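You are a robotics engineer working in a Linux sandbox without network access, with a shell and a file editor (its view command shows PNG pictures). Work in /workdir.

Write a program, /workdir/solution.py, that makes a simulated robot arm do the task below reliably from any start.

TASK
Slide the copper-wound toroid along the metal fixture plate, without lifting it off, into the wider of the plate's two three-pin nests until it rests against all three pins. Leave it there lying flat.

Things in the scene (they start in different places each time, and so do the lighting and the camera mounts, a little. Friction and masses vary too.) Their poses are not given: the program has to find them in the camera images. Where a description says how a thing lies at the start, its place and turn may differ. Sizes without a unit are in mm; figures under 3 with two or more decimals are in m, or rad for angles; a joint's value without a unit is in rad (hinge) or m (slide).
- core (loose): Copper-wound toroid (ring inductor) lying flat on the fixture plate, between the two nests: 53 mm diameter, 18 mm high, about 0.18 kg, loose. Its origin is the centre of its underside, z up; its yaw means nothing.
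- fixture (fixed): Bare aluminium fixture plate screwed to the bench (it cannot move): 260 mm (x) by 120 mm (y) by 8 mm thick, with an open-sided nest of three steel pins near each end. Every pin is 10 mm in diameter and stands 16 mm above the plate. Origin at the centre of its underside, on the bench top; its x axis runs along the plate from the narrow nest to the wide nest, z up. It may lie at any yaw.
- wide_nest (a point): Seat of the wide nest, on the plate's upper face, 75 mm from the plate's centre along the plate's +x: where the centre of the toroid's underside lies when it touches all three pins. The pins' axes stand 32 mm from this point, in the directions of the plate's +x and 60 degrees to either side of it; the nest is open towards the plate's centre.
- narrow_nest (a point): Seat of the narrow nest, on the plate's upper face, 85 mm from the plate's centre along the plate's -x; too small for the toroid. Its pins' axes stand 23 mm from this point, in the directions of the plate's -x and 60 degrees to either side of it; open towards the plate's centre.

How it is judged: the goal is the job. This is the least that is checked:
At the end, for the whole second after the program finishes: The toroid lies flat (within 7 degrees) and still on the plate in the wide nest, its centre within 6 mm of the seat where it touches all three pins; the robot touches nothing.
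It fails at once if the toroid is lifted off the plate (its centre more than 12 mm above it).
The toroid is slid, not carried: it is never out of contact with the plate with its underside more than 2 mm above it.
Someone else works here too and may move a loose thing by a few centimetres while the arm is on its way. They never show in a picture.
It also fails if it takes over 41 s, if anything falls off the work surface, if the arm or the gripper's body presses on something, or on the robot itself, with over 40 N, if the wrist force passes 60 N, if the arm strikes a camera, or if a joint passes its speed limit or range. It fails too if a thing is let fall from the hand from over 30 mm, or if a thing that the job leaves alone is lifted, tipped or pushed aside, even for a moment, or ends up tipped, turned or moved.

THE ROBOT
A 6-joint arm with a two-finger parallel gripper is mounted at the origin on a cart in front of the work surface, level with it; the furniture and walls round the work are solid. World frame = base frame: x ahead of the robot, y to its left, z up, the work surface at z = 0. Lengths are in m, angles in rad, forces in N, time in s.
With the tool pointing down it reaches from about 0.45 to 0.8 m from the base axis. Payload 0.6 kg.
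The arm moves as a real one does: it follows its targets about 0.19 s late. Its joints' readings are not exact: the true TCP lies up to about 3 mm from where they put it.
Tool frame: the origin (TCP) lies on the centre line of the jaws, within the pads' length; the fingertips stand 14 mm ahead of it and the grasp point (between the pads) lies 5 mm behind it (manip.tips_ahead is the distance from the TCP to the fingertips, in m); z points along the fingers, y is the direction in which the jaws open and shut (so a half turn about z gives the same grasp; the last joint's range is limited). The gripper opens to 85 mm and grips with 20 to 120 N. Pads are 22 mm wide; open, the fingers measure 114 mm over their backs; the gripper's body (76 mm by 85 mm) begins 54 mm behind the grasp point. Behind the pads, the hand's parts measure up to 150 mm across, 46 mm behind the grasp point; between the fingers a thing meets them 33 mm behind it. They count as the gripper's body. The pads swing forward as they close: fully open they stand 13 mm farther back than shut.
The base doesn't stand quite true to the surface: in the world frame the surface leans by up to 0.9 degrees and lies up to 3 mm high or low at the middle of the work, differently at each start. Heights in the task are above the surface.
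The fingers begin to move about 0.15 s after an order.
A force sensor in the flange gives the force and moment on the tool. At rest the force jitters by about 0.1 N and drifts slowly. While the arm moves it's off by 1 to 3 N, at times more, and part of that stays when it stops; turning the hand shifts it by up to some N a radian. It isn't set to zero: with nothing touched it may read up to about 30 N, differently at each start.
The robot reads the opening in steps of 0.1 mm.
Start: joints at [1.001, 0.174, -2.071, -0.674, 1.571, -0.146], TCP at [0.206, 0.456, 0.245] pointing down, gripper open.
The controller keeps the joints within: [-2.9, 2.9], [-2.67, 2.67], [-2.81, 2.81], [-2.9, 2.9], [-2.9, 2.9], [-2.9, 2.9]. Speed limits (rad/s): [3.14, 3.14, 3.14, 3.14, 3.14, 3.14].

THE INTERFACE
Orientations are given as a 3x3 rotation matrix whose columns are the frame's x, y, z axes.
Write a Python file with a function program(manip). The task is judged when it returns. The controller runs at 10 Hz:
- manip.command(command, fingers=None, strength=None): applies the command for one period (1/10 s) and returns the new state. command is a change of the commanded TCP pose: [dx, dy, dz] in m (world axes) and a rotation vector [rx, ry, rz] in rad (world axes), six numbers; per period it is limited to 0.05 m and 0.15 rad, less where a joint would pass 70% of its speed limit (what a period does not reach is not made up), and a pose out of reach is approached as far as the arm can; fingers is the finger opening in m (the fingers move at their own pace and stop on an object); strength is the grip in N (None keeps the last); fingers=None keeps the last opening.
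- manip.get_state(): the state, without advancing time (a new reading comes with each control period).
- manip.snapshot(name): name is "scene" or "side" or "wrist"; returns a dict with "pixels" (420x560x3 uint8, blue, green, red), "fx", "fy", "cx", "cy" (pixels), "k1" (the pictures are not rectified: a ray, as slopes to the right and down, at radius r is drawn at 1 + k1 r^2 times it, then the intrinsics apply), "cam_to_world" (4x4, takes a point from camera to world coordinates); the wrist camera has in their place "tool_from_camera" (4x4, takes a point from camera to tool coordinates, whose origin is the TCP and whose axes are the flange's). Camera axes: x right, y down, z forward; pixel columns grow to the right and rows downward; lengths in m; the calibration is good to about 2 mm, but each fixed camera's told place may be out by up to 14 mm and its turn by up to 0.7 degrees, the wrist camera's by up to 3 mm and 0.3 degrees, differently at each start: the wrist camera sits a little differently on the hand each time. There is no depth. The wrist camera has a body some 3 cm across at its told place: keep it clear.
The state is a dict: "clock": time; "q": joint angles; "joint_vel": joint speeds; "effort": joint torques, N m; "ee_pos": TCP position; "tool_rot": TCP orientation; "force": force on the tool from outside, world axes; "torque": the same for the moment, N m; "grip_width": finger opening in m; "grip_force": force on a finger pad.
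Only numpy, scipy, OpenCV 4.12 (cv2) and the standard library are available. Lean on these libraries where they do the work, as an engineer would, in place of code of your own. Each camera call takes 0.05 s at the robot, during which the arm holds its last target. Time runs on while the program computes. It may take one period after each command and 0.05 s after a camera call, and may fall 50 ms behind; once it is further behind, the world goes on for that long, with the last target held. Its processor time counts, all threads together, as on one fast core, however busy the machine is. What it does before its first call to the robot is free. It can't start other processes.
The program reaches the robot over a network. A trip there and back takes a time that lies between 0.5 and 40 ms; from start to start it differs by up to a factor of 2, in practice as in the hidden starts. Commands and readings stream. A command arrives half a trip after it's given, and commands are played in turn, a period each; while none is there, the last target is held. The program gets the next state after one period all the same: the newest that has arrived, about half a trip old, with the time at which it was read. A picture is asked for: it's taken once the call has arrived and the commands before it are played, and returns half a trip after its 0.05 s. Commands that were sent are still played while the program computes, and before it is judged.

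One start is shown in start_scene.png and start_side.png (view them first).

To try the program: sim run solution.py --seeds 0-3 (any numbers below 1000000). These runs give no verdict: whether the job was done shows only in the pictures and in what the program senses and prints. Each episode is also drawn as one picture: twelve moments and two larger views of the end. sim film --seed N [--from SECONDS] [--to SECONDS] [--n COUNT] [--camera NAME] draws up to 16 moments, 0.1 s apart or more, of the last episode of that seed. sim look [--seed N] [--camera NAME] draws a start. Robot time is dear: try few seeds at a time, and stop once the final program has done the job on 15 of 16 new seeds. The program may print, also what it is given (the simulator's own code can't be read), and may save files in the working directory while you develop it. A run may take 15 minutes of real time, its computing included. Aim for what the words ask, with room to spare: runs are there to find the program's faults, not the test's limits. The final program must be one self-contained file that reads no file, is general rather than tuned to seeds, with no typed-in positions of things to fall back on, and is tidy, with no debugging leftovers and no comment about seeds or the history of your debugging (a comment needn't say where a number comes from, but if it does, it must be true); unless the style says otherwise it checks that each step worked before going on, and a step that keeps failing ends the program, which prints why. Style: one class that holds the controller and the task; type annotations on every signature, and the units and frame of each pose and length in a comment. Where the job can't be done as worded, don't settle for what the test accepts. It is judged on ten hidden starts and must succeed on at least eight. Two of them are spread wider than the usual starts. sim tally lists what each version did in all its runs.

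View /workdir/start_scene.png

View /workdir/start_side.png

```bash
cd /workdir; ls -la; sim --help; sim run --help; sim look --help; sim film --help; python3 -V; nproc
```

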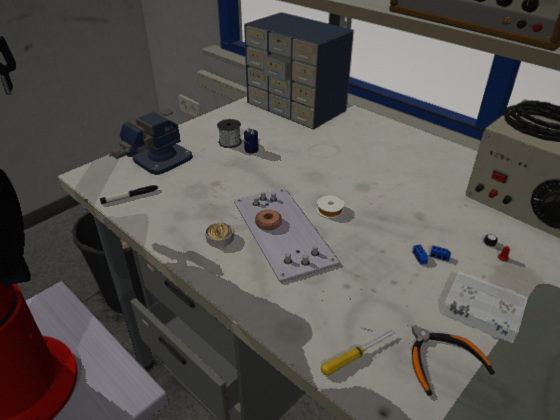

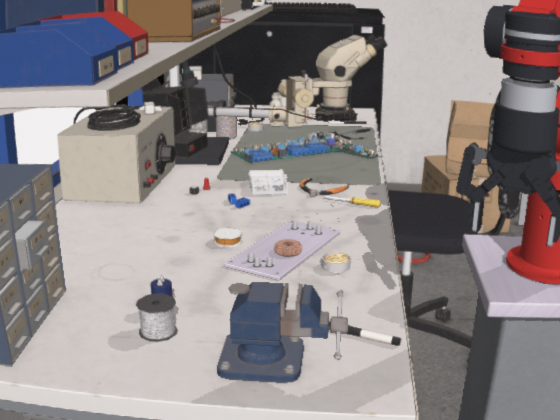

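```text
total 604
drwxr-xr-x  3 agent agent   4096 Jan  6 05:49 .
drwxr-xr-x 23 root  root    4096 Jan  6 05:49 ..
drwxr-xr-x  2 agent agent   4096 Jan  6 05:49 pics
-rw-r--r--  1 agent agent 293595 Jan  1  1970 start_scene.png
-rw-r--r--  1 agent agent 307909 Jan  1  1970 start_side.png
usage: sim [-h] {run,look,film,tally} ...

positional arguments:
  {run,look,film,tally}

options:
  -h, --help            show this help message and exit
usage: sim run [-h] [--seeds SEEDS] [--film] program

positional arguments:
  program

options:
  -h, --help     show this help message and exit
  --seeds SEEDS
  --film
usage: sim look [-h] [--seed SEED] [--camera CAMERA]

options:
  -h, --help       show this help message and exit
  --seed SEED
  --camera CAMERA
usage: sim film [-h] [--seed SEED] [--from START] [--to STOP] [--n N]
                [--camera CAMERA]

options:
  -h, --help       show this help message and exit
  --seed SEED
  --from START
  --to STOP
  --n N
  --camera CAMERA
Python 3.13.15
4
```

```bash
cd /workdir; for s in 1 2 3 4 5 6; do sim look --seed $s --camera scene; done; sim look --seed 1 --camera wrist; sim look --seed 1; ls pics; python3 -c "import cv2, scipy; print(cv2.__version__, scipy.__version__)"; python3 -c "import matplotlib"
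```

```text
picture: /workdir/pics/look_1.png
picture: /workdir/pics/look_2.png
picture: /workdir/pics/look_3.png
picture: /workdir/pics/look_4.png
picture: /workdir/pics/look_5.png
picture: /workdir/pics/look_6.png
picture: /workdir/pics/look_7.png
picture: /workdir/pics/look_8.png
look_1.png
look_2.png
look_3.png
look_4.png
look_5.png
look_6.png
look_7.png
look_8.png
4.12.0 1.16.1
Traceback (most recent call last):
  File "<string>", line 1, in <module>
    import matplotlib
ModuleNotFoundError: No module named 'matplotlib'
```

```bash
cd /workdir; python3 -c "
import cv2,numpy as np
I=[cv2.imread(f'pics/look_{i}.png') for i in range(1,9)]
print([i.shape for i in I])
cv2.imwrite('m.png',np.vstack([np.hstack(I[0:3]),np.hstack(I[3:6])]))"
```

View /workdir/m.png

View /workdir/pics/look_7.png

```text
[(420, 560, 3), (420, 560, 3), (420, 560, 3), (420, 560, 3), (420, 560, 3), (420, 560, 3), (420, 560, 3), (420, 560, 3)]
```

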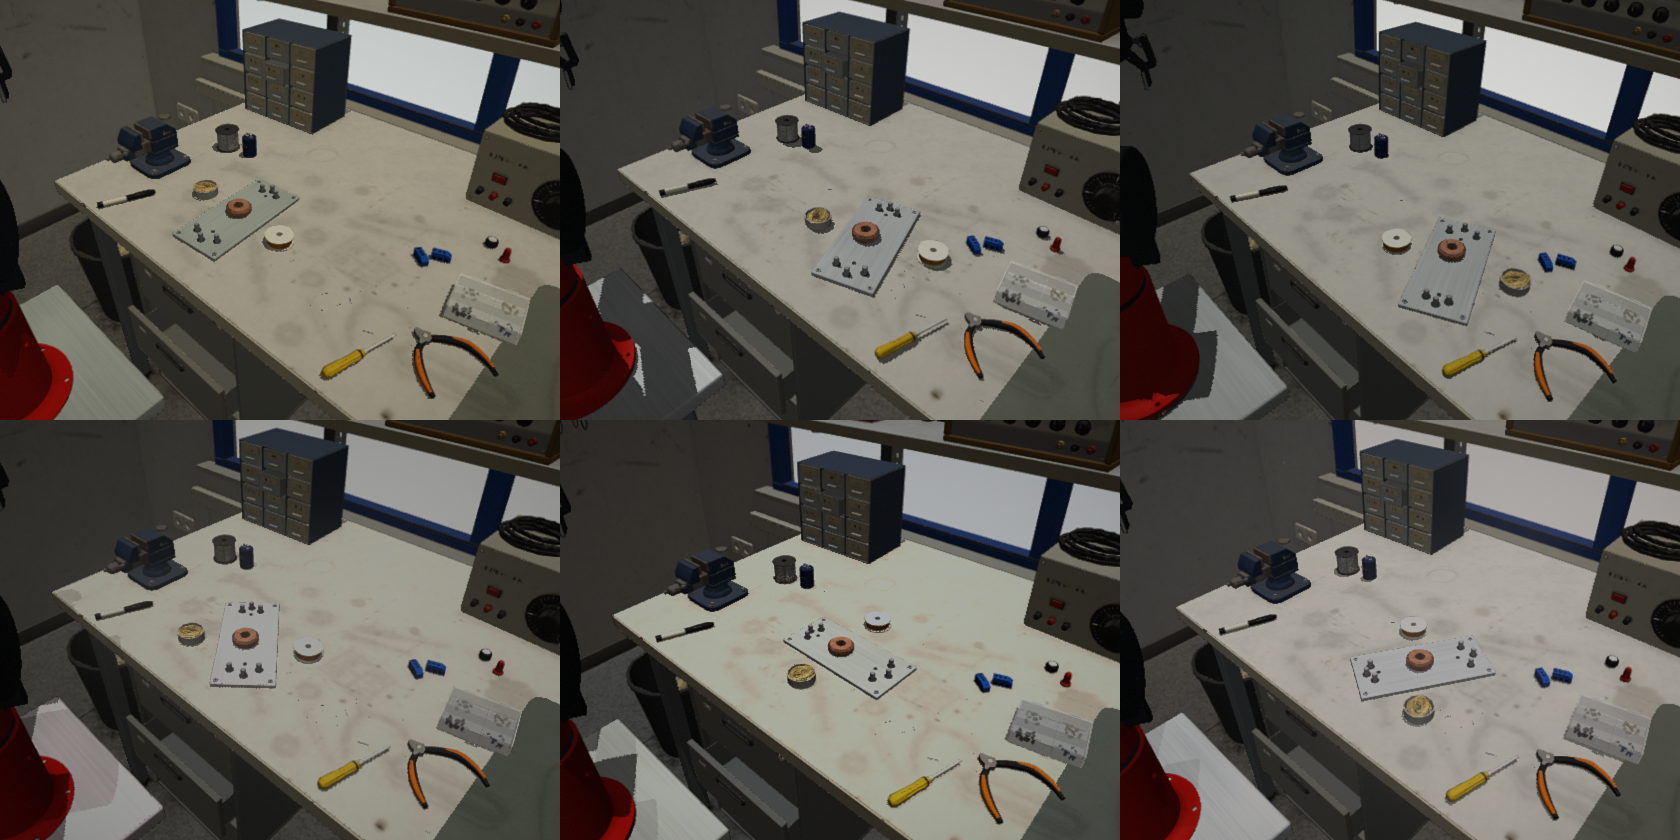

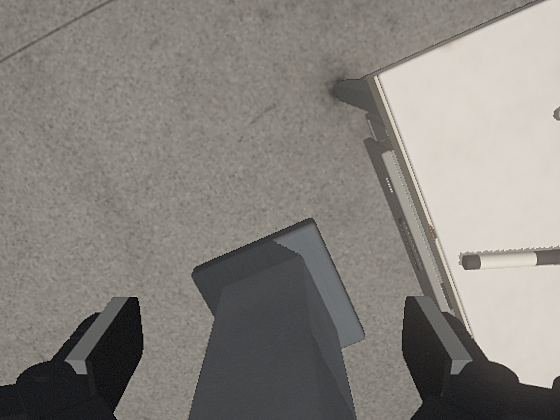

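```bash
cd /workdir; mkdir -p d; cat > probe.py <<'E'
import numpy as np, pickle, os, time
def program(manip):
    np.set_printoptions(precision=4,suppress=True)
    s=manip.get_state(); print(s, manip.tips_ahead, [a for a in dir(manip) if a[0]!='_'])
    o={}
    for n in ('scene','side','wrist'):
        o[n]=manip.snapshot(n); print(n,{k:v for k,v in o[n].items() if k!='pixels'})
    pickle.dump(o,open('/workdir/d/p0.pkl','wb'))
E
sim run probe.py --seeds 1
```

```text
seed 1: ran (1.48 s)
  peaks (forces smoothed over 0.04 s; joint_speed as a share of its limit): {'wrist_N': 0.44, 'joint_speed': 0.0}
  printed:
    {'clock': 0.0, 'q': array([ 1.0008,  0.1795, -2.08  , -0.6685,  1.5708, -0.1462]), 'joint_vel': array([ 0.0005, -0.0036,  0.0065, -0.0041,  0.0008,  0.0004]), 'effort': array([ -0.3182, -21.8628,  15.9721,  -4.8031,   0.0192,   0.0268]), 'ee_pos': array([0.2032, 0.4513, 0.2374]), 'tool_rot': array([[ 0.4119,  0.9112, -0.0109],
           [ 0.911 , -0.4121, -0.017 ],
           [-0.02  , -0.003 , -0.9998]]), 'force': array([  2.7141, -17.4867,  -7.9082]), 'torque': array([-0.1825,  0.0785, -0.22  ]), 'grip_force': 0.0, 'grip_width': 0.08544600000000001} 0.014 ['Unreachable', 'command', 'get_state', 'snapshot', 'tips_ahead']
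    scene {'fx': 473.3087609042674, 'fy': 473.3087609042674, 'cx': 276.421570114176, 'cy': 208.47430017137702, 'k1': -0.03870432109209615, 'cam_to_world': array([[ 0.6888, -0.4361,  0.5791, -0.0017],
           [-0.7248, -0.4   ,  0.5609, -0.5362],
           [-0.013 , -0.8061, -0.5917,  0.5954],
           [ 0.    ,  0.    ,  0.    ,  1.    ]])}
    side {'fx': 688.6986977805904, 'fy': 688.6986977805904, 'cx': 287.0787863847264, 'cy': 222.62736697632553, 'k1': -0.3050315101040746, 'cam_to_world': array([[-0.9979, -0.0316,  0.0571,  0.4338],
           [-0.0648,  0.3717, -0.9261,  1.2178],
           [ 0.0081, -0.9278, -0.373 ,  0.5334],
           [ 0.    ,  0.    ,  0.    ,  1.    ]])}
    wrist {'fx': 448.60182256869797, 'fy': 448.60182256869797, 'cx': 283.3859575619493, 'cy': 215.26548608259907, 'k1': -0.0674343691490389, 'tool_from_camera': array([[ 0.0004, -0.9573, -0.2892,  0.0741],
           [ 1.    ,  0.0004,  0.    ,  0.0016],
           [ 0.0001, -0.2892,  0.9573, -0.1299],
           [ 0.    ,  0.    ,  0.    ,  1.    ]])}
1 run
```

```bash
cd /workdir; mkdir -p looks; for i in 1 2 3 4 5 6; do cp pics/look_$i.png looks/s$i.png; done; time (for s in $(seq 7 30); do f=$(sim look --seed $s --camera scene | cut -d' ' -f2); cp $f looks/s$s.png; done)
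cat > t1.py <<'E'
import cv2,numpy as np,pickle
o=pickle.load(open('d/p0.pkl','rb'))['scene']
T=np.linalg.inv(o['cam_to_world'])
xs=np.arange(0.3,0.8,0.002); ys=np.arange(-0.3,0.3,0.002)
X,Y=np.meshgrid(xs[::-1],ys[::-1],indexing='ij')
P=np.stack([X,Y,0*X+0.012],-1)@T[:3,:3].T+T[:3,3]
u=P[...,:2]/P[...,2:]; u=u*(1+o['k1']*(u**2).sum(-1,keepdims=True))
m=(u*o['fx']+[o['cx'],o['cy']]).astype(np.float32)
I=[cv2.remap(cv2.imread(f'looks/s{i}.png'),m,None,cv2.INTER_CUBIC) for i in range(1,31)]
cv2.imwrite('m.png',np.vstack([np.hstack(I[k:k+6]) for k in range(0,30,6)]))
E
python3 t1.py
```

View /workdir/m.png

```text

real	1m29.206s
user	0m1.076s
sys	0m0.268s
```

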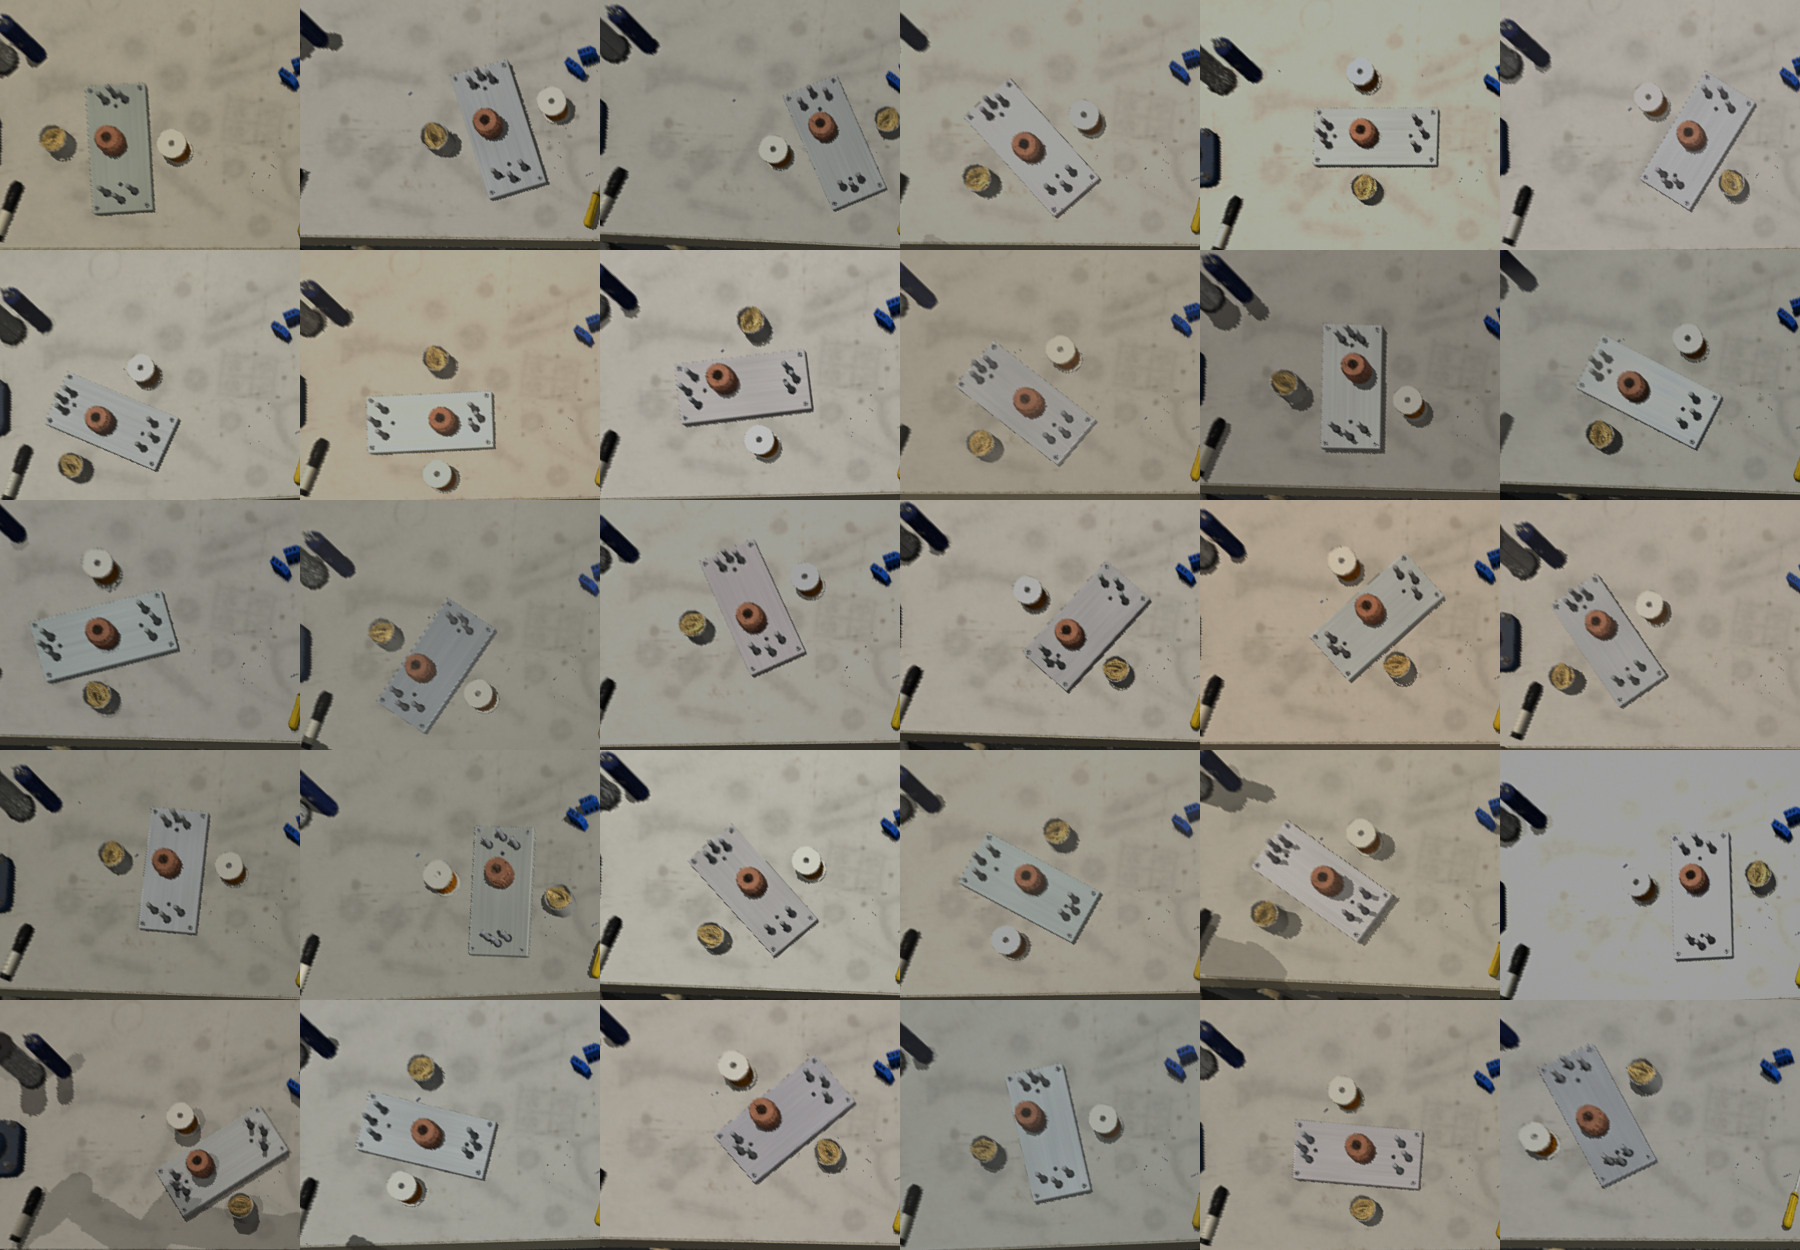

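```bash
cd /workdir; cat > t2.py <<'E'
import cv2,numpy as np,pickle
o=pickle.load(open('d/p0.pkl','rb'))['scene']
T=np.linalg.inv(o['cam_to_world'])
xs=np.arange(0.3,0.9,0.002); ys=np.arange(-0.45,0.45,0.002)
X,Y=np.meshgrid(xs[::-1],ys[::-1],indexing='ij')
P=np.stack([X,Y,0*X+0.018],-1)@T[:3,:3].T+T[:3,3]
u=P[...,:2]/P[...,2:]; u=u*(1+o['k1']*(u**2).sum(-1,keepdims=True))
m=(u*o['fx']+[o['cx'],o['cy']]).astype(np.float32)
out=[]
for i in range(1,31):
    I=cv2.remap(cv2.imread(f'looks/s{i}.png'),m,None,cv2.INTER_LINEAR)
    g=np.median(I.reshape(-1,3),0); W=np.clip(I*(g.mean()/g),0,255).astype(np.uint8)
    h=cv2.cvtColor(W,cv2.COLOR_BGR2HSV_FULL)
    M=((h[...,0]>4)&(h[...,0]<21)&(h[...,1]>70)&(h[...,2]>25)).astype(np.float32)
    yy,xx=np.mgrid[-22:23,-22:23]; r=np.hypot(xx,yy)*2
    a=(r>10)&(r<25); b=(r>33)&(r<43)
    S=cv2.filter2D(M,-1,a/a.sum()-b/b.sum())
    k=np.unravel_index(S.argmax(),S.shape); s=S.max(); S2=S.copy(); cv2.circle(S2,k[::-1],25,0,-1)
    px=h[k[0]-22:k[0]+23,k[1]-22:k[1]+23][a]
    print(i,round(X[k],3),round(Y[k],3),round(s,2),round(S2.max(),2),np.percentile(px,[10,50,90],axis=0).T.tolist(),g)
E
python3 t2.py
cat > probe.py <<'E'
import numpy as np, pickle, os, time, cv2
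from scipy.spatial.transform import Rotation as Rot
def find(o):
    T=np.linalg.inv(o['cam_to_world'])
    X,Y=np.meshgrid(np.arange(0.3,0.9,0.002),np.arange(-0.45,0.45,0.002),indexing='ij')
    P=np.stack([X,Y,0*X+0.018],-1)@T[:3,:3].T+T[:3,3]
    u=P[...,:2]/P[...,2:]; u=u*(1+o['k1']*(u**2).sum(-1,keepdims=True))
    m=(u*o['fx']+[o['cx'],o['cy']]).astype(np.float32)
    I=cv2.remap(o['pixels'],m,None,cv2.INTER_LINEAR)
    g=np.median(I.reshape(-1,3),0); W=np.clip(I*(g.mean()/g),0,255).astype(np.uint8)
    h=cv2.cvtColor(W,cv2.COLOR_BGR2HSV_FULL)
    M=((h[...,0]>4)&(h[...,0]<21)&(h[...,1]>70)&(h[...,2]>25)).astype(np.float32)
    yy,xx=np.mgrid[-22:23,-22:23]; r=np.hypot(xx,yy)*2
    a=(r>10)&(r<25); b=(r>33)&(r<43)
    S=cv2.filter2D(M,-1,a/a.sum()-b/b.sum())
    k=np.unravel_index(S.argmax(),S.shape); return np.array([X[k],Y[k]])
def R(y): return np.array([[np.cos(y),np.sin(y),0],[np.sin(y),-np.cos(y),0],[0,0,-1]])
def program(manip):
    np.set_printoptions(precision=4,suppress=True,linewidth=200)
    for i in range(3): s=manip.command(np.zeros(6))
    log=[];shots=[]
    o=manip.snapshot('scene'); c=find(o); print(c)
    fixed=[o,manip.snapshot('side')]
    cur=[s['ee_pos'].copy(),s['tool_rot'].copy()]
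    def go(p,y,n,f=None):
        p0,R0=cur[0].copy(),cur[1].copy(); rv=Rot.from_matrix(R(y)@R0.T).as_rotvec(); d=np.array(p)-p0
        u=np.linspace(0,1,n+1); w=np.diff(u*u*(3-2*u))
        for k in list(w)+[0]*6:
            s=manip.command(np.r_[d*k,rv*k],fingers=f); log.append(s)
        cur[0]=np.array(p);cur[1]=R(y)
        print(round(s['clock'],2),'err',s['ee_pos']-p,Rot.from_matrix(s['tool_rot']@R(y).T).as_rotvec(),s['force'],s['q'],s['grip_width'])
        shots.append((manip.snapshot('wrist'),manip.get_state()))
    go([c[0]-0.0,c[1],0.22],0,26,0.034)
    go([c[0]-0.02,c[1],0.15],0,8)
    go([c[0],c[1]-0.02,0.15],1.57,17)
    go([c[0],c[1]-0.03,0.09],1.57,8)
    go([c[0],c[1]-0.03,0.06],1.57,8)
    pickle.dump((fixed,shots,log),open('/workdir/d/q_%d_%d.pkl'%(c[0]*1000,c[1]*1000),'wb'))
E
sim run probe.py --seeds 1,20,24
```

```text
1 0.512 0.072 0.99 0.27 [[12.0, 13.0, 14.0], [105.0, 111.0, 116.0], [59.0, 97.0, 124.0]] [127. 146. 154.]
2 0.546 -0.082 1.0 0.24 [[12.0, 13.0, 14.0], [107.0, 111.0, 116.0], [53.7, 93.5, 133.0]] [138. 149. 153.]
3 0.54 -0.15 1.0 0.26 [[12.0, 13.0, 14.0], [107.7, 112.0, 116.0], [50.0, 94.0, 123.30000000000001]] [133. 143. 145.]
4 0.502 0.04 0.95 0.27 [[11.0, 12.0, 12.0], [89.0, 100.0, 103.0], [83.7, 125.0, 138.0]] [141. 155. 158.]
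5 0.528 -0.034 1.0 0.24 [[11.0, 12.0, 13.0], [116.0, 120.0, 128.0], [49.7, 107.0, 152.0]] [152. 168. 168.]
6 0.526 -0.086 0.96 0.3 [[11.0, 12.0, 13.0], [86.7, 99.0, 102.0], [89.0, 133.0, 146.0]] [153. 161. 165.]
7 0.456 0.096 0.95 0.26 [[11.0, 12.0, 13.0], [84.0, 100.0, 103.0], [73.7, 118.5, 144.0]] [148. 161. 164.]
8 0.454 0.01 0.94 0.26 [[10.0, 12.0, 12.300000000000011], [77.0, 98.0, 101.0], [86.0, 130.5, 144.0]] [141. 161. 170.]
9 0.536 0.048 1.0 0.27 [[12.0, 13.0, 14.0], [108.0, 113.0, 119.0], [50.0, 97.5, 148.0]] [158. 167. 171.]
10 0.492 0.038 0.93 0.29 [[11.0, 12.0, 13.0], [80.0, 89.5, 93.0], [92.0, 121.0, 132.0]] [131. 146. 153.]
11 0.558 -0.018 1.0 0.25 [[12.0, 13.0, 14.0], [106.0, 112.0, 118.0], [53.0, 89.5, 130.0]] [115. 124. 129.]
12 0.522 0.028 0.94 0.25 [[12.0, 13.0, 14.0], [92.10000000000001, 108.0, 116.0], [58.0, 96.0, 123.0]] [130. 139. 141.]
13 0.526 0.088 0.98 0.26 [[12.0, 13.0, 14.0], [108.0, 113.0, 120.0], [49.0, 83.0, 118.0]] [129. 138. 139.]
14 0.46 0.056 0.94 0.26 [[11.0, 12.0, 13.0], [75.7, 91.0, 95.0], [80.0, 107.0, 121.0]] [126. 136. 139.]
15 0.558 -0.008 1.0 0.25 [[12.0, 13.0, 14.0], [112.0, 116.0, 122.0], [53.0, 97.0, 135.0]] [144. 153. 156.]
16 0.526 -0.046 1.0 0.25 [[12.0, 13.0, 14.0], [109.0, 114.0, 119.0], [46.0, 94.0, 136.0]] [144. 156. 162.]
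17 0.574 -0.046 1.0 0.26 [[12.0, 13.0, 14.0], [107.0, 112.0, 116.30000000000001], [61.0, 102.0, 139.0]] [136. 155. 168.]
18 0.546 0.094 0.96 0.26 [[12.0, 13.0, 14.0], [84.7, 100.0, 104.0], [74.7, 111.0, 140.0]] [142. 155. 163.]
19 0.566 -0.04 1.0 0.26 [[12.0, 13.0, 15.0], [107.7, 115.0, 119.0], [50.0, 85.0, 112.0]] [118. 129. 132.]
20 0.548 -0.102 1.0 0.27 [[12.0, 13.0, 14.0], [104.0, 110.0, 114.0], [76.0, 111.0, 120.30000000000001]] [124. 134. 137.]
21 0.53 -0.008 0.99 0.26 [[12.0, 13.0, 14.0], [107.0, 111.0, 117.0], [58.7, 116.5, 148.0]] [158. 169. 172.]
22 0.538 0.038 0.9 0.24 [[10.0, 12.0, 13.0], [70.0, 91.0, 95.0], [81.0, 122.0, 133.0]] [136. 150. 155.]
23 0.534 0.042 0.95 0.25 [[11.0, 12.0, 13.0], [84.0, 97.0, 102.0], [71.0, 114.0, 137.0]] [135. 152. 160.]
24 0.536 -0.092 1.0 0.18 [[13.0, 14.0, 15.0], [117.0, 121.0, 126.0], [46.0, 105.5, 148.0]] [155. 158. 157.]
25 0.466 -0.106 1.0 0.28 [[11.0, 13.0, 14.0], [108.0, 113.0, 119.0], [46.0, 76.5, 120.0]] [121. 133. 138.]
26 0.526 0.038 1.0 0.25 [[12.0, 13.0, 14.0], [107.7, 113.0, 119.0], [54.0, 99.5, 136.3]] [147. 155. 155.]
27 0.566 -0.036 0.99 0.26 [[12.0, 13.0, 14.0], [108.0, 112.0, 117.0], [60.0, 110.0, 141.0]] [149. 159. 166.]
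28 0.564 0.036 0.93 0.25 [[11.0, 12.0, 13.0], [76.0, 92.0, 97.0], [74.0, 111.0, 124.0]] [133. 140. 140.]
29 0.498 -0.026 1.0 0.25 [[12.0, 13.0, 14.0], [107.0, 111.0, 116.0], [69.7, 104.5, 129.3]] [135. 148. 154.]
30 0.552 0.108 0.99 0.25 [[12.0, 13.0, 14.0], [107.0, 111.0, 115.0], [68.7, 109.0, 127.0]] [137. 144. 145.]
seed 1: ran (11.75 s)
  peaks (forces smoothed over 0.04 s; joint_speed as a share of its limit): {'wrist_N': 0.83, 'joint_speed': 0.45}
  printed:
    [0.512 0.072]
    3.62 err [0.0028 0.0046 0.0081] [-0.0031 -0.0206  0.0002] [ -3.8039 -17.2766  -8.3592] [ 0.0095  0.2579 -2.056  -0.7636  1.5675  0.0084] 0.033981000000000004
    5.09 err [0.0031 0.0043 0.0084] [-0.003  -0.0211 -0.0004] [ -3.744  -17.8176  -7.4814] [ 0.0093  0.3976 -2.2171 -1.065   1.5676  0.0088] 0.033981000000000004
    7.46 err [0.0028 0.0045 0.008 ] [ 0.0205 -0.0029 -0.0003] [  3.9644 -15.817   -7.8748] [-0.0398  0.4238 -2.1421 -0.9972  1.5914 -1.6104] 0.033981000000000004
    8.92 err [0.0031 0.0045 0.0084] [ 0.0205 -0.0036 -0.    ] [  3.7749 -15.3105  -7.7375] [-0.0593  0.6032 -2.1835 -1.2182  1.5915 -1.6302] 0.033981000000000004
    10.38 err [0.003  0.0045 0.0082] [ 0.0206 -0.0032 -0.0001] [  4.5249 -15.8989  -7.9583] [-0.0594  0.7018 -2.1871 -1.3201  1.5916 -1.6302] 0.033981000000000004
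seed 20: ran (11.73 s)
  peaks (forces smoothed over 0.04 s; joint_speed as a share of its limit): {'wrist_N': 0.64, 'joint_speed': 0.44}
  printed:
    [ 0.544 -0.124]
    3.62 err [0.0025 0.0044 0.0051] [-0.0021 -0.0143  0.0005] [26.7826 -6.514   4.7919] [-0.3464  0.3544 -1.9189 -0.7167  1.5737 -0.3479] 0.033981000000000004
    5.08 err [0.0028 0.0041 0.0054] [-0.0022 -0.0149  0.0001] [27.185  -6.5403  4.6021] [-0.3595  0.4747 -2.0745 -0.9931  1.574  -0.3605] 0.033981000000000004
    7.45 err [0.0025 0.0042 0.005 ] [ 0.0146 -0.002  -0.0001] [17.4325 -5.4656  4.376 ] [-0.3847  0.5166 -1.9697 -0.9118  1.5851 -1.9556] 0.033981000000000004
    8.91 err [0.0027 0.0041 0.0054] [ 0.0141 -0.0025  0.0002] [17.6794 -5.213   4.6659] [-0.4011  0.6756 -1.9931 -1.0947  1.5848 -1.9722] 0.033981000000000004
    10.37 err [0.0026 0.0041 0.0052] [ 0.0142 -0.0023  0.0001] [18.0858 -5.6652  4.718 ] [-0.4012  0.7598 -1.9956 -1.1813  1.5848 -1.9722] 0.033981000000000004
seed 24: ran (11.73 s)
  peaks (forces smoothed over 0.04 s; joint_speed as a share of its limit): {'wrist_N': 0.64, 'joint_speed': 0.44}
  printed:
    [ 0.532 -0.094]
    3.62 err [0.0005 0.0012 0.0011] [-0.0007 -0.005   0.0005] [-2.2589 -1.9351  8.0188] [-0.3072  0.3198 -1.9821 -0.7361  1.5716 -0.3086] 0.033981000000000004
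    5.08 err [0.0008 0.0009 0.0014] [-0.0009 -0.0056  0.    ] [-2.074  -1.8712  8.6484] [-0.3193  0.45   -2.1379 -1.0227  1.5717 -0.3203] 0.033981000000000004
    7.45 err [0.0005 0.001  0.0009] [ 0.0051 -0.0006 -0.0001] [-3.7137 -5.2754  8.1262] [-0.3445  0.4911 -2.0479 -0.9671  1.5757 -1.9153] 0.033981000000000004
    8.91 err [0.0007 0.0009 0.0013] [ 0.0048 -0.0012  0.0001] [-3.3756 -5.6872  8.2493] [-0.3618  0.661  -2.0715 -1.1611  1.5757 -1.9328] 0.033981000000000004
    10.38 err [0.0005 0.001  0.0011] [ 0.005  -0.0007  0.    ] [-3.8197 -5.4574  9.0276] [-0.3619  0.7509 -2.0729 -1.252   1.5757 -1.9328] 0.033981000000000004
seed 1 drawn, picture: /workdir/pics/film_4_1.png
seed 20 drawn, picture: /workdir/pics/film_4_20.png
seed 24 drawn, picture: /workdir/pics/film_4_24.png
3 run
```

```bash
cd /workdir; cat > t3.py <<'E'
import cv2,numpy as np,pickle,glob
np.set_printoptions(precision=4,suppress=True,linewidth=200)
rows=[]
for f in sorted(glob.glob('d/q_*.pkl')):
    fx,sh,log=pickle.load(open(f,'rb')); print(f)
    rows.append(np.hstack([sh[i][0]['pixels'] for i in (0,2,4)]))
    print(sh[0][0]['tool_from_camera'])
for s in log[:60]: print(round(s['clock'],2),s['ee_pos'],s['force'],s['grip_width'])
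cv2.imwrite('m.png',np.vstack(rows))
E
python3 t3.py
```

View /workdir/m.png

View /workdir/pics/film_4_1.png

```text
d/q_512_72.pkl
[[ 0.0004 -0.9573 -0.2892  0.0741]
 [ 1.      0.0004  0.      0.0016]
 [ 0.0001 -0.2892  0.9573 -0.1299]
 [ 0.      0.      0.      1.    ]]
d/q_532_-93.pkl
[[ 0.0004 -0.9573 -0.2892  0.0741]
 [ 1.      0.0004  0.      0.0016]
 [ 0.0001 -0.2892  0.9573 -0.1299]
 [ 0.      0.      0.      1.    ]]
d/q_544_-123.pkl
[[ 0.0004 -0.9573 -0.2892  0.0741]
 [ 1.      0.0004  0.      0.0016]
 [ 0.0001 -0.2892  0.9573 -0.1299]
 [ 0.      0.      0.      1.    ]]
0.52 [0.2035 0.4514 0.2402] [20.5593 -4.2545  4.1026] 0.08544600000000001
0.62 [0.2046 0.4512 0.2413] [19.6466 -4.005   3.3327] 0.080934
0.72 [0.208  0.4486 0.2432] [19.975  -3.1116  5.028 ] 0.067398
0.82 [0.2133 0.441  0.2436] [19.8837 -3.9001  3.6154] 0.052875000000000005
0.92 [0.221  0.4294 0.2438] [19.5101 -4.1519  3.3614] 0.037506000000000005
1.02 [0.2306 0.4137 0.2435] [20.7767 -2.1658  5.3556] 0.033981000000000004
1.12 [0.2422 0.3946 0.243 ] [21.5527 -3.2968  4.9035] 0.033981000000000004
1.22 [0.2556 0.3725 0.2424] [18.7248 -2.1004  5.225 ] 0.033981000000000004
1.32 [0.2706 0.3476 0.2417] [19.7478 -5.0387  4.2159] 0.033981000000000004
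1.42 [0.287  0.3205 0.2409] [23.4587 -3.9494  4.8132] 0.033981000000000004
1.52 [0.3044 0.2915 0.2399] [22.3632 -4.2018  3.7094] 0.033981000000000004
1.62 [0.3226 0.261  0.2389] [22.1432 -5.9383  4.1658] 0.033981000000000004
1.72 [0.3415 0.2294 0.2378] [22.3192 -3.706   4.0142] 0.033981000000000004
1.82 [0.3607 0.197  0.237 ] [22.924  -2.6181  3.5366] 0.033981000000000004
1.92 [0.3796 0.1642 0.2356] [25.9385 -2.5254  4.3661] 0.033981000000000004
2.02 [0.3988 0.1314 0.2343] [24.6852 -3.7996  5.6677] 0.033981000000000004
2.12 [0.4179 0.0991 0.2333] [25.8848 -4.408   4.1609] 0.033981000000000004
2.22 [0.4363 0.0676 0.2321] [25.2501 -5.2813  5.2222] 0.033981000000000004
2.32 [0.4541 0.0372 0.231 ] [25.7138 -6.1991  4.2832] 0.033981000000000004
2.42 [0.4712 0.0083 0.2302] [26.069  -4.5395  4.1925] 0.033981000000000004
2.52 [ 0.4868 -0.0187  0.2291] [25.9612 -5.1432  3.6824] 0.033981000000000004
2.62 [ 0.5009 -0.0432  0.228 ] [25.8441 -5.5773  4.5319] 0.033981000000000004
2.72 [ 0.5134 -0.0649  0.227 ] [27.2304 -4.9486  5.4952] 0.033981000000000004
2.82 [ 0.524  -0.0835  0.2261] [27.0164 -4.2998  5.5868] 0.033981000000000004
2.92 [ 0.5325 -0.0984  0.2254] [28.0499 -5.6563  4.8882] 0.033981000000000004
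3.02 [ 0.5388 -0.1093  0.2248] [27.2241 -6.8966  3.7221] 0.033981000000000004
3.12 [ 0.543  -0.1155  0.2248] [27.1764 -6.4282  5.1526] 0.033981000000000004
3.22 [ 0.545  -0.1181  0.2249] [26.2762 -6.7825  4.5659] 0.033981000000000004
3.32 [ 0.5458 -0.119   0.225 ] [27.3054 -6.5713  4.5371] 0.033981000000000004
3.42 [ 0.5462 -0.1193  0.2251] [27.0552 -6.7592  4.5392] 0.033981000000000004
3.52 [ 0.5464 -0.1195  0.2251] [26.9687 -6.4554  4.558 ] 0.033981000000000004
3.62 [ 0.5465 -0.1196  0.2251] [26.7826 -6.514   4.7919] 0.033981000000000004
3.78 [ 0.5465 -0.1198  0.2251] [26.9661 -6.3846  4.8957] 0.033981000000000004
3.88 [ 0.5468 -0.1201  0.2244] [26.7912 -6.7734  5.1447] 0.033981000000000004
3.98 [ 0.5456 -0.1201  0.2199] [27.8889 -6.1515  5.0762] 0.033981000000000004
4.08 [ 0.5429 -0.12    0.211 ] [27.7812 -5.9795  4.4494] 0.033981000000000004
4.18 [ 0.5399 -0.1201  0.2   ] [27.3447 -6.434   4.2219] 0.033981000000000004
4.28 [ 0.5364 -0.1201  0.1878] [27.7059 -6.7951  3.6541] 0.033981000000000004
4.38 [ 0.5329 -0.12    0.1758] [26.8842 -6.8872  4.6458] 0.033981000000000004
4.48 [ 0.5299 -0.12    0.1657] [27.0756 -5.3299  4.8984] 0.033981000000000004
4.58 [ 0.5278 -0.1199  0.1591] [27.6805 -5.5977  3.5124] 0.033981000000000004
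4.68 [ 0.5272 -0.12    0.1566] [27.694  -6.5595  4.0984] 0.033981000000000004
4.78 [ 0.5272 -0.12    0.1561] [27.1936 -6.6276  4.9617] 0.033981000000000004
4.88 [ 0.527  -0.12    0.1558] [27.4024 -6.1745  4.6188] 0.033981000000000004
4.98 [ 0.5269 -0.1199  0.1556] [27.323  -6.4234  4.6508] 0.033981000000000004
5.08 [ 0.5268 -0.1199  0.1554] [27.185  -6.5403  4.6021] 0.033981000000000004
5.25 [ 0.5267 -0.1199  0.1552] [27.1358 -6.6428  4.8004] 0.033981000000000004
5.35 [ 0.5266 -0.12    0.1551] [27.0263 -7.0171  4.8605] 0.033981000000000004
5.45 [ 0.5266 -0.1201  0.1548] [26.7958 -6.2461  4.8139] 0.033981000000000004
5.55 [ 0.5273 -0.1208  0.1549] [26.1603 -6.3886  5.0725] 0.033981000000000004
5.65 [ 0.5282 -0.1217  0.1548] [25.8375 -5.8074  5.0192] 0.033981000000000004
5.75 [ 0.5293 -0.1228  0.1548] [24.7201 -4.8976  4.9109] 0.033981000000000004
5.85 [ 0.5307 -0.1242  0.1548] [25.0131 -4.092   3.9143] 0.033981000000000004
5.95 [ 0.5322 -0.1257  0.1547] [23.6606 -5.1299  4.0365] 0.033981000000000004
6.05 [ 0.5338 -0.1274  0.1547] [23.2064 -4.2351  4.0559] 0.033981000000000004
6.15 [ 0.5355 -0.1291  0.1547] [22.7642 -3.1915  5.9284] 0.033981000000000004
6.25 [ 0.5372 -0.1308  0.1546] [22.4729 -2.9722  5.3698] 0.033981000000000004
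6.35 [ 0.5389 -0.1325  0.1546] [20.8532 -3.379   4.4387] 0.033981000000000004
6.45 [ 0.5405 -0.1341  0.1545] [20.1375 -4.959   4.6101] 0.033981000000000004
6.55 [ 0.542  -0.1356  0.1545] [19.6632 -4.9502  3.0929] 0.033981000000000004
```

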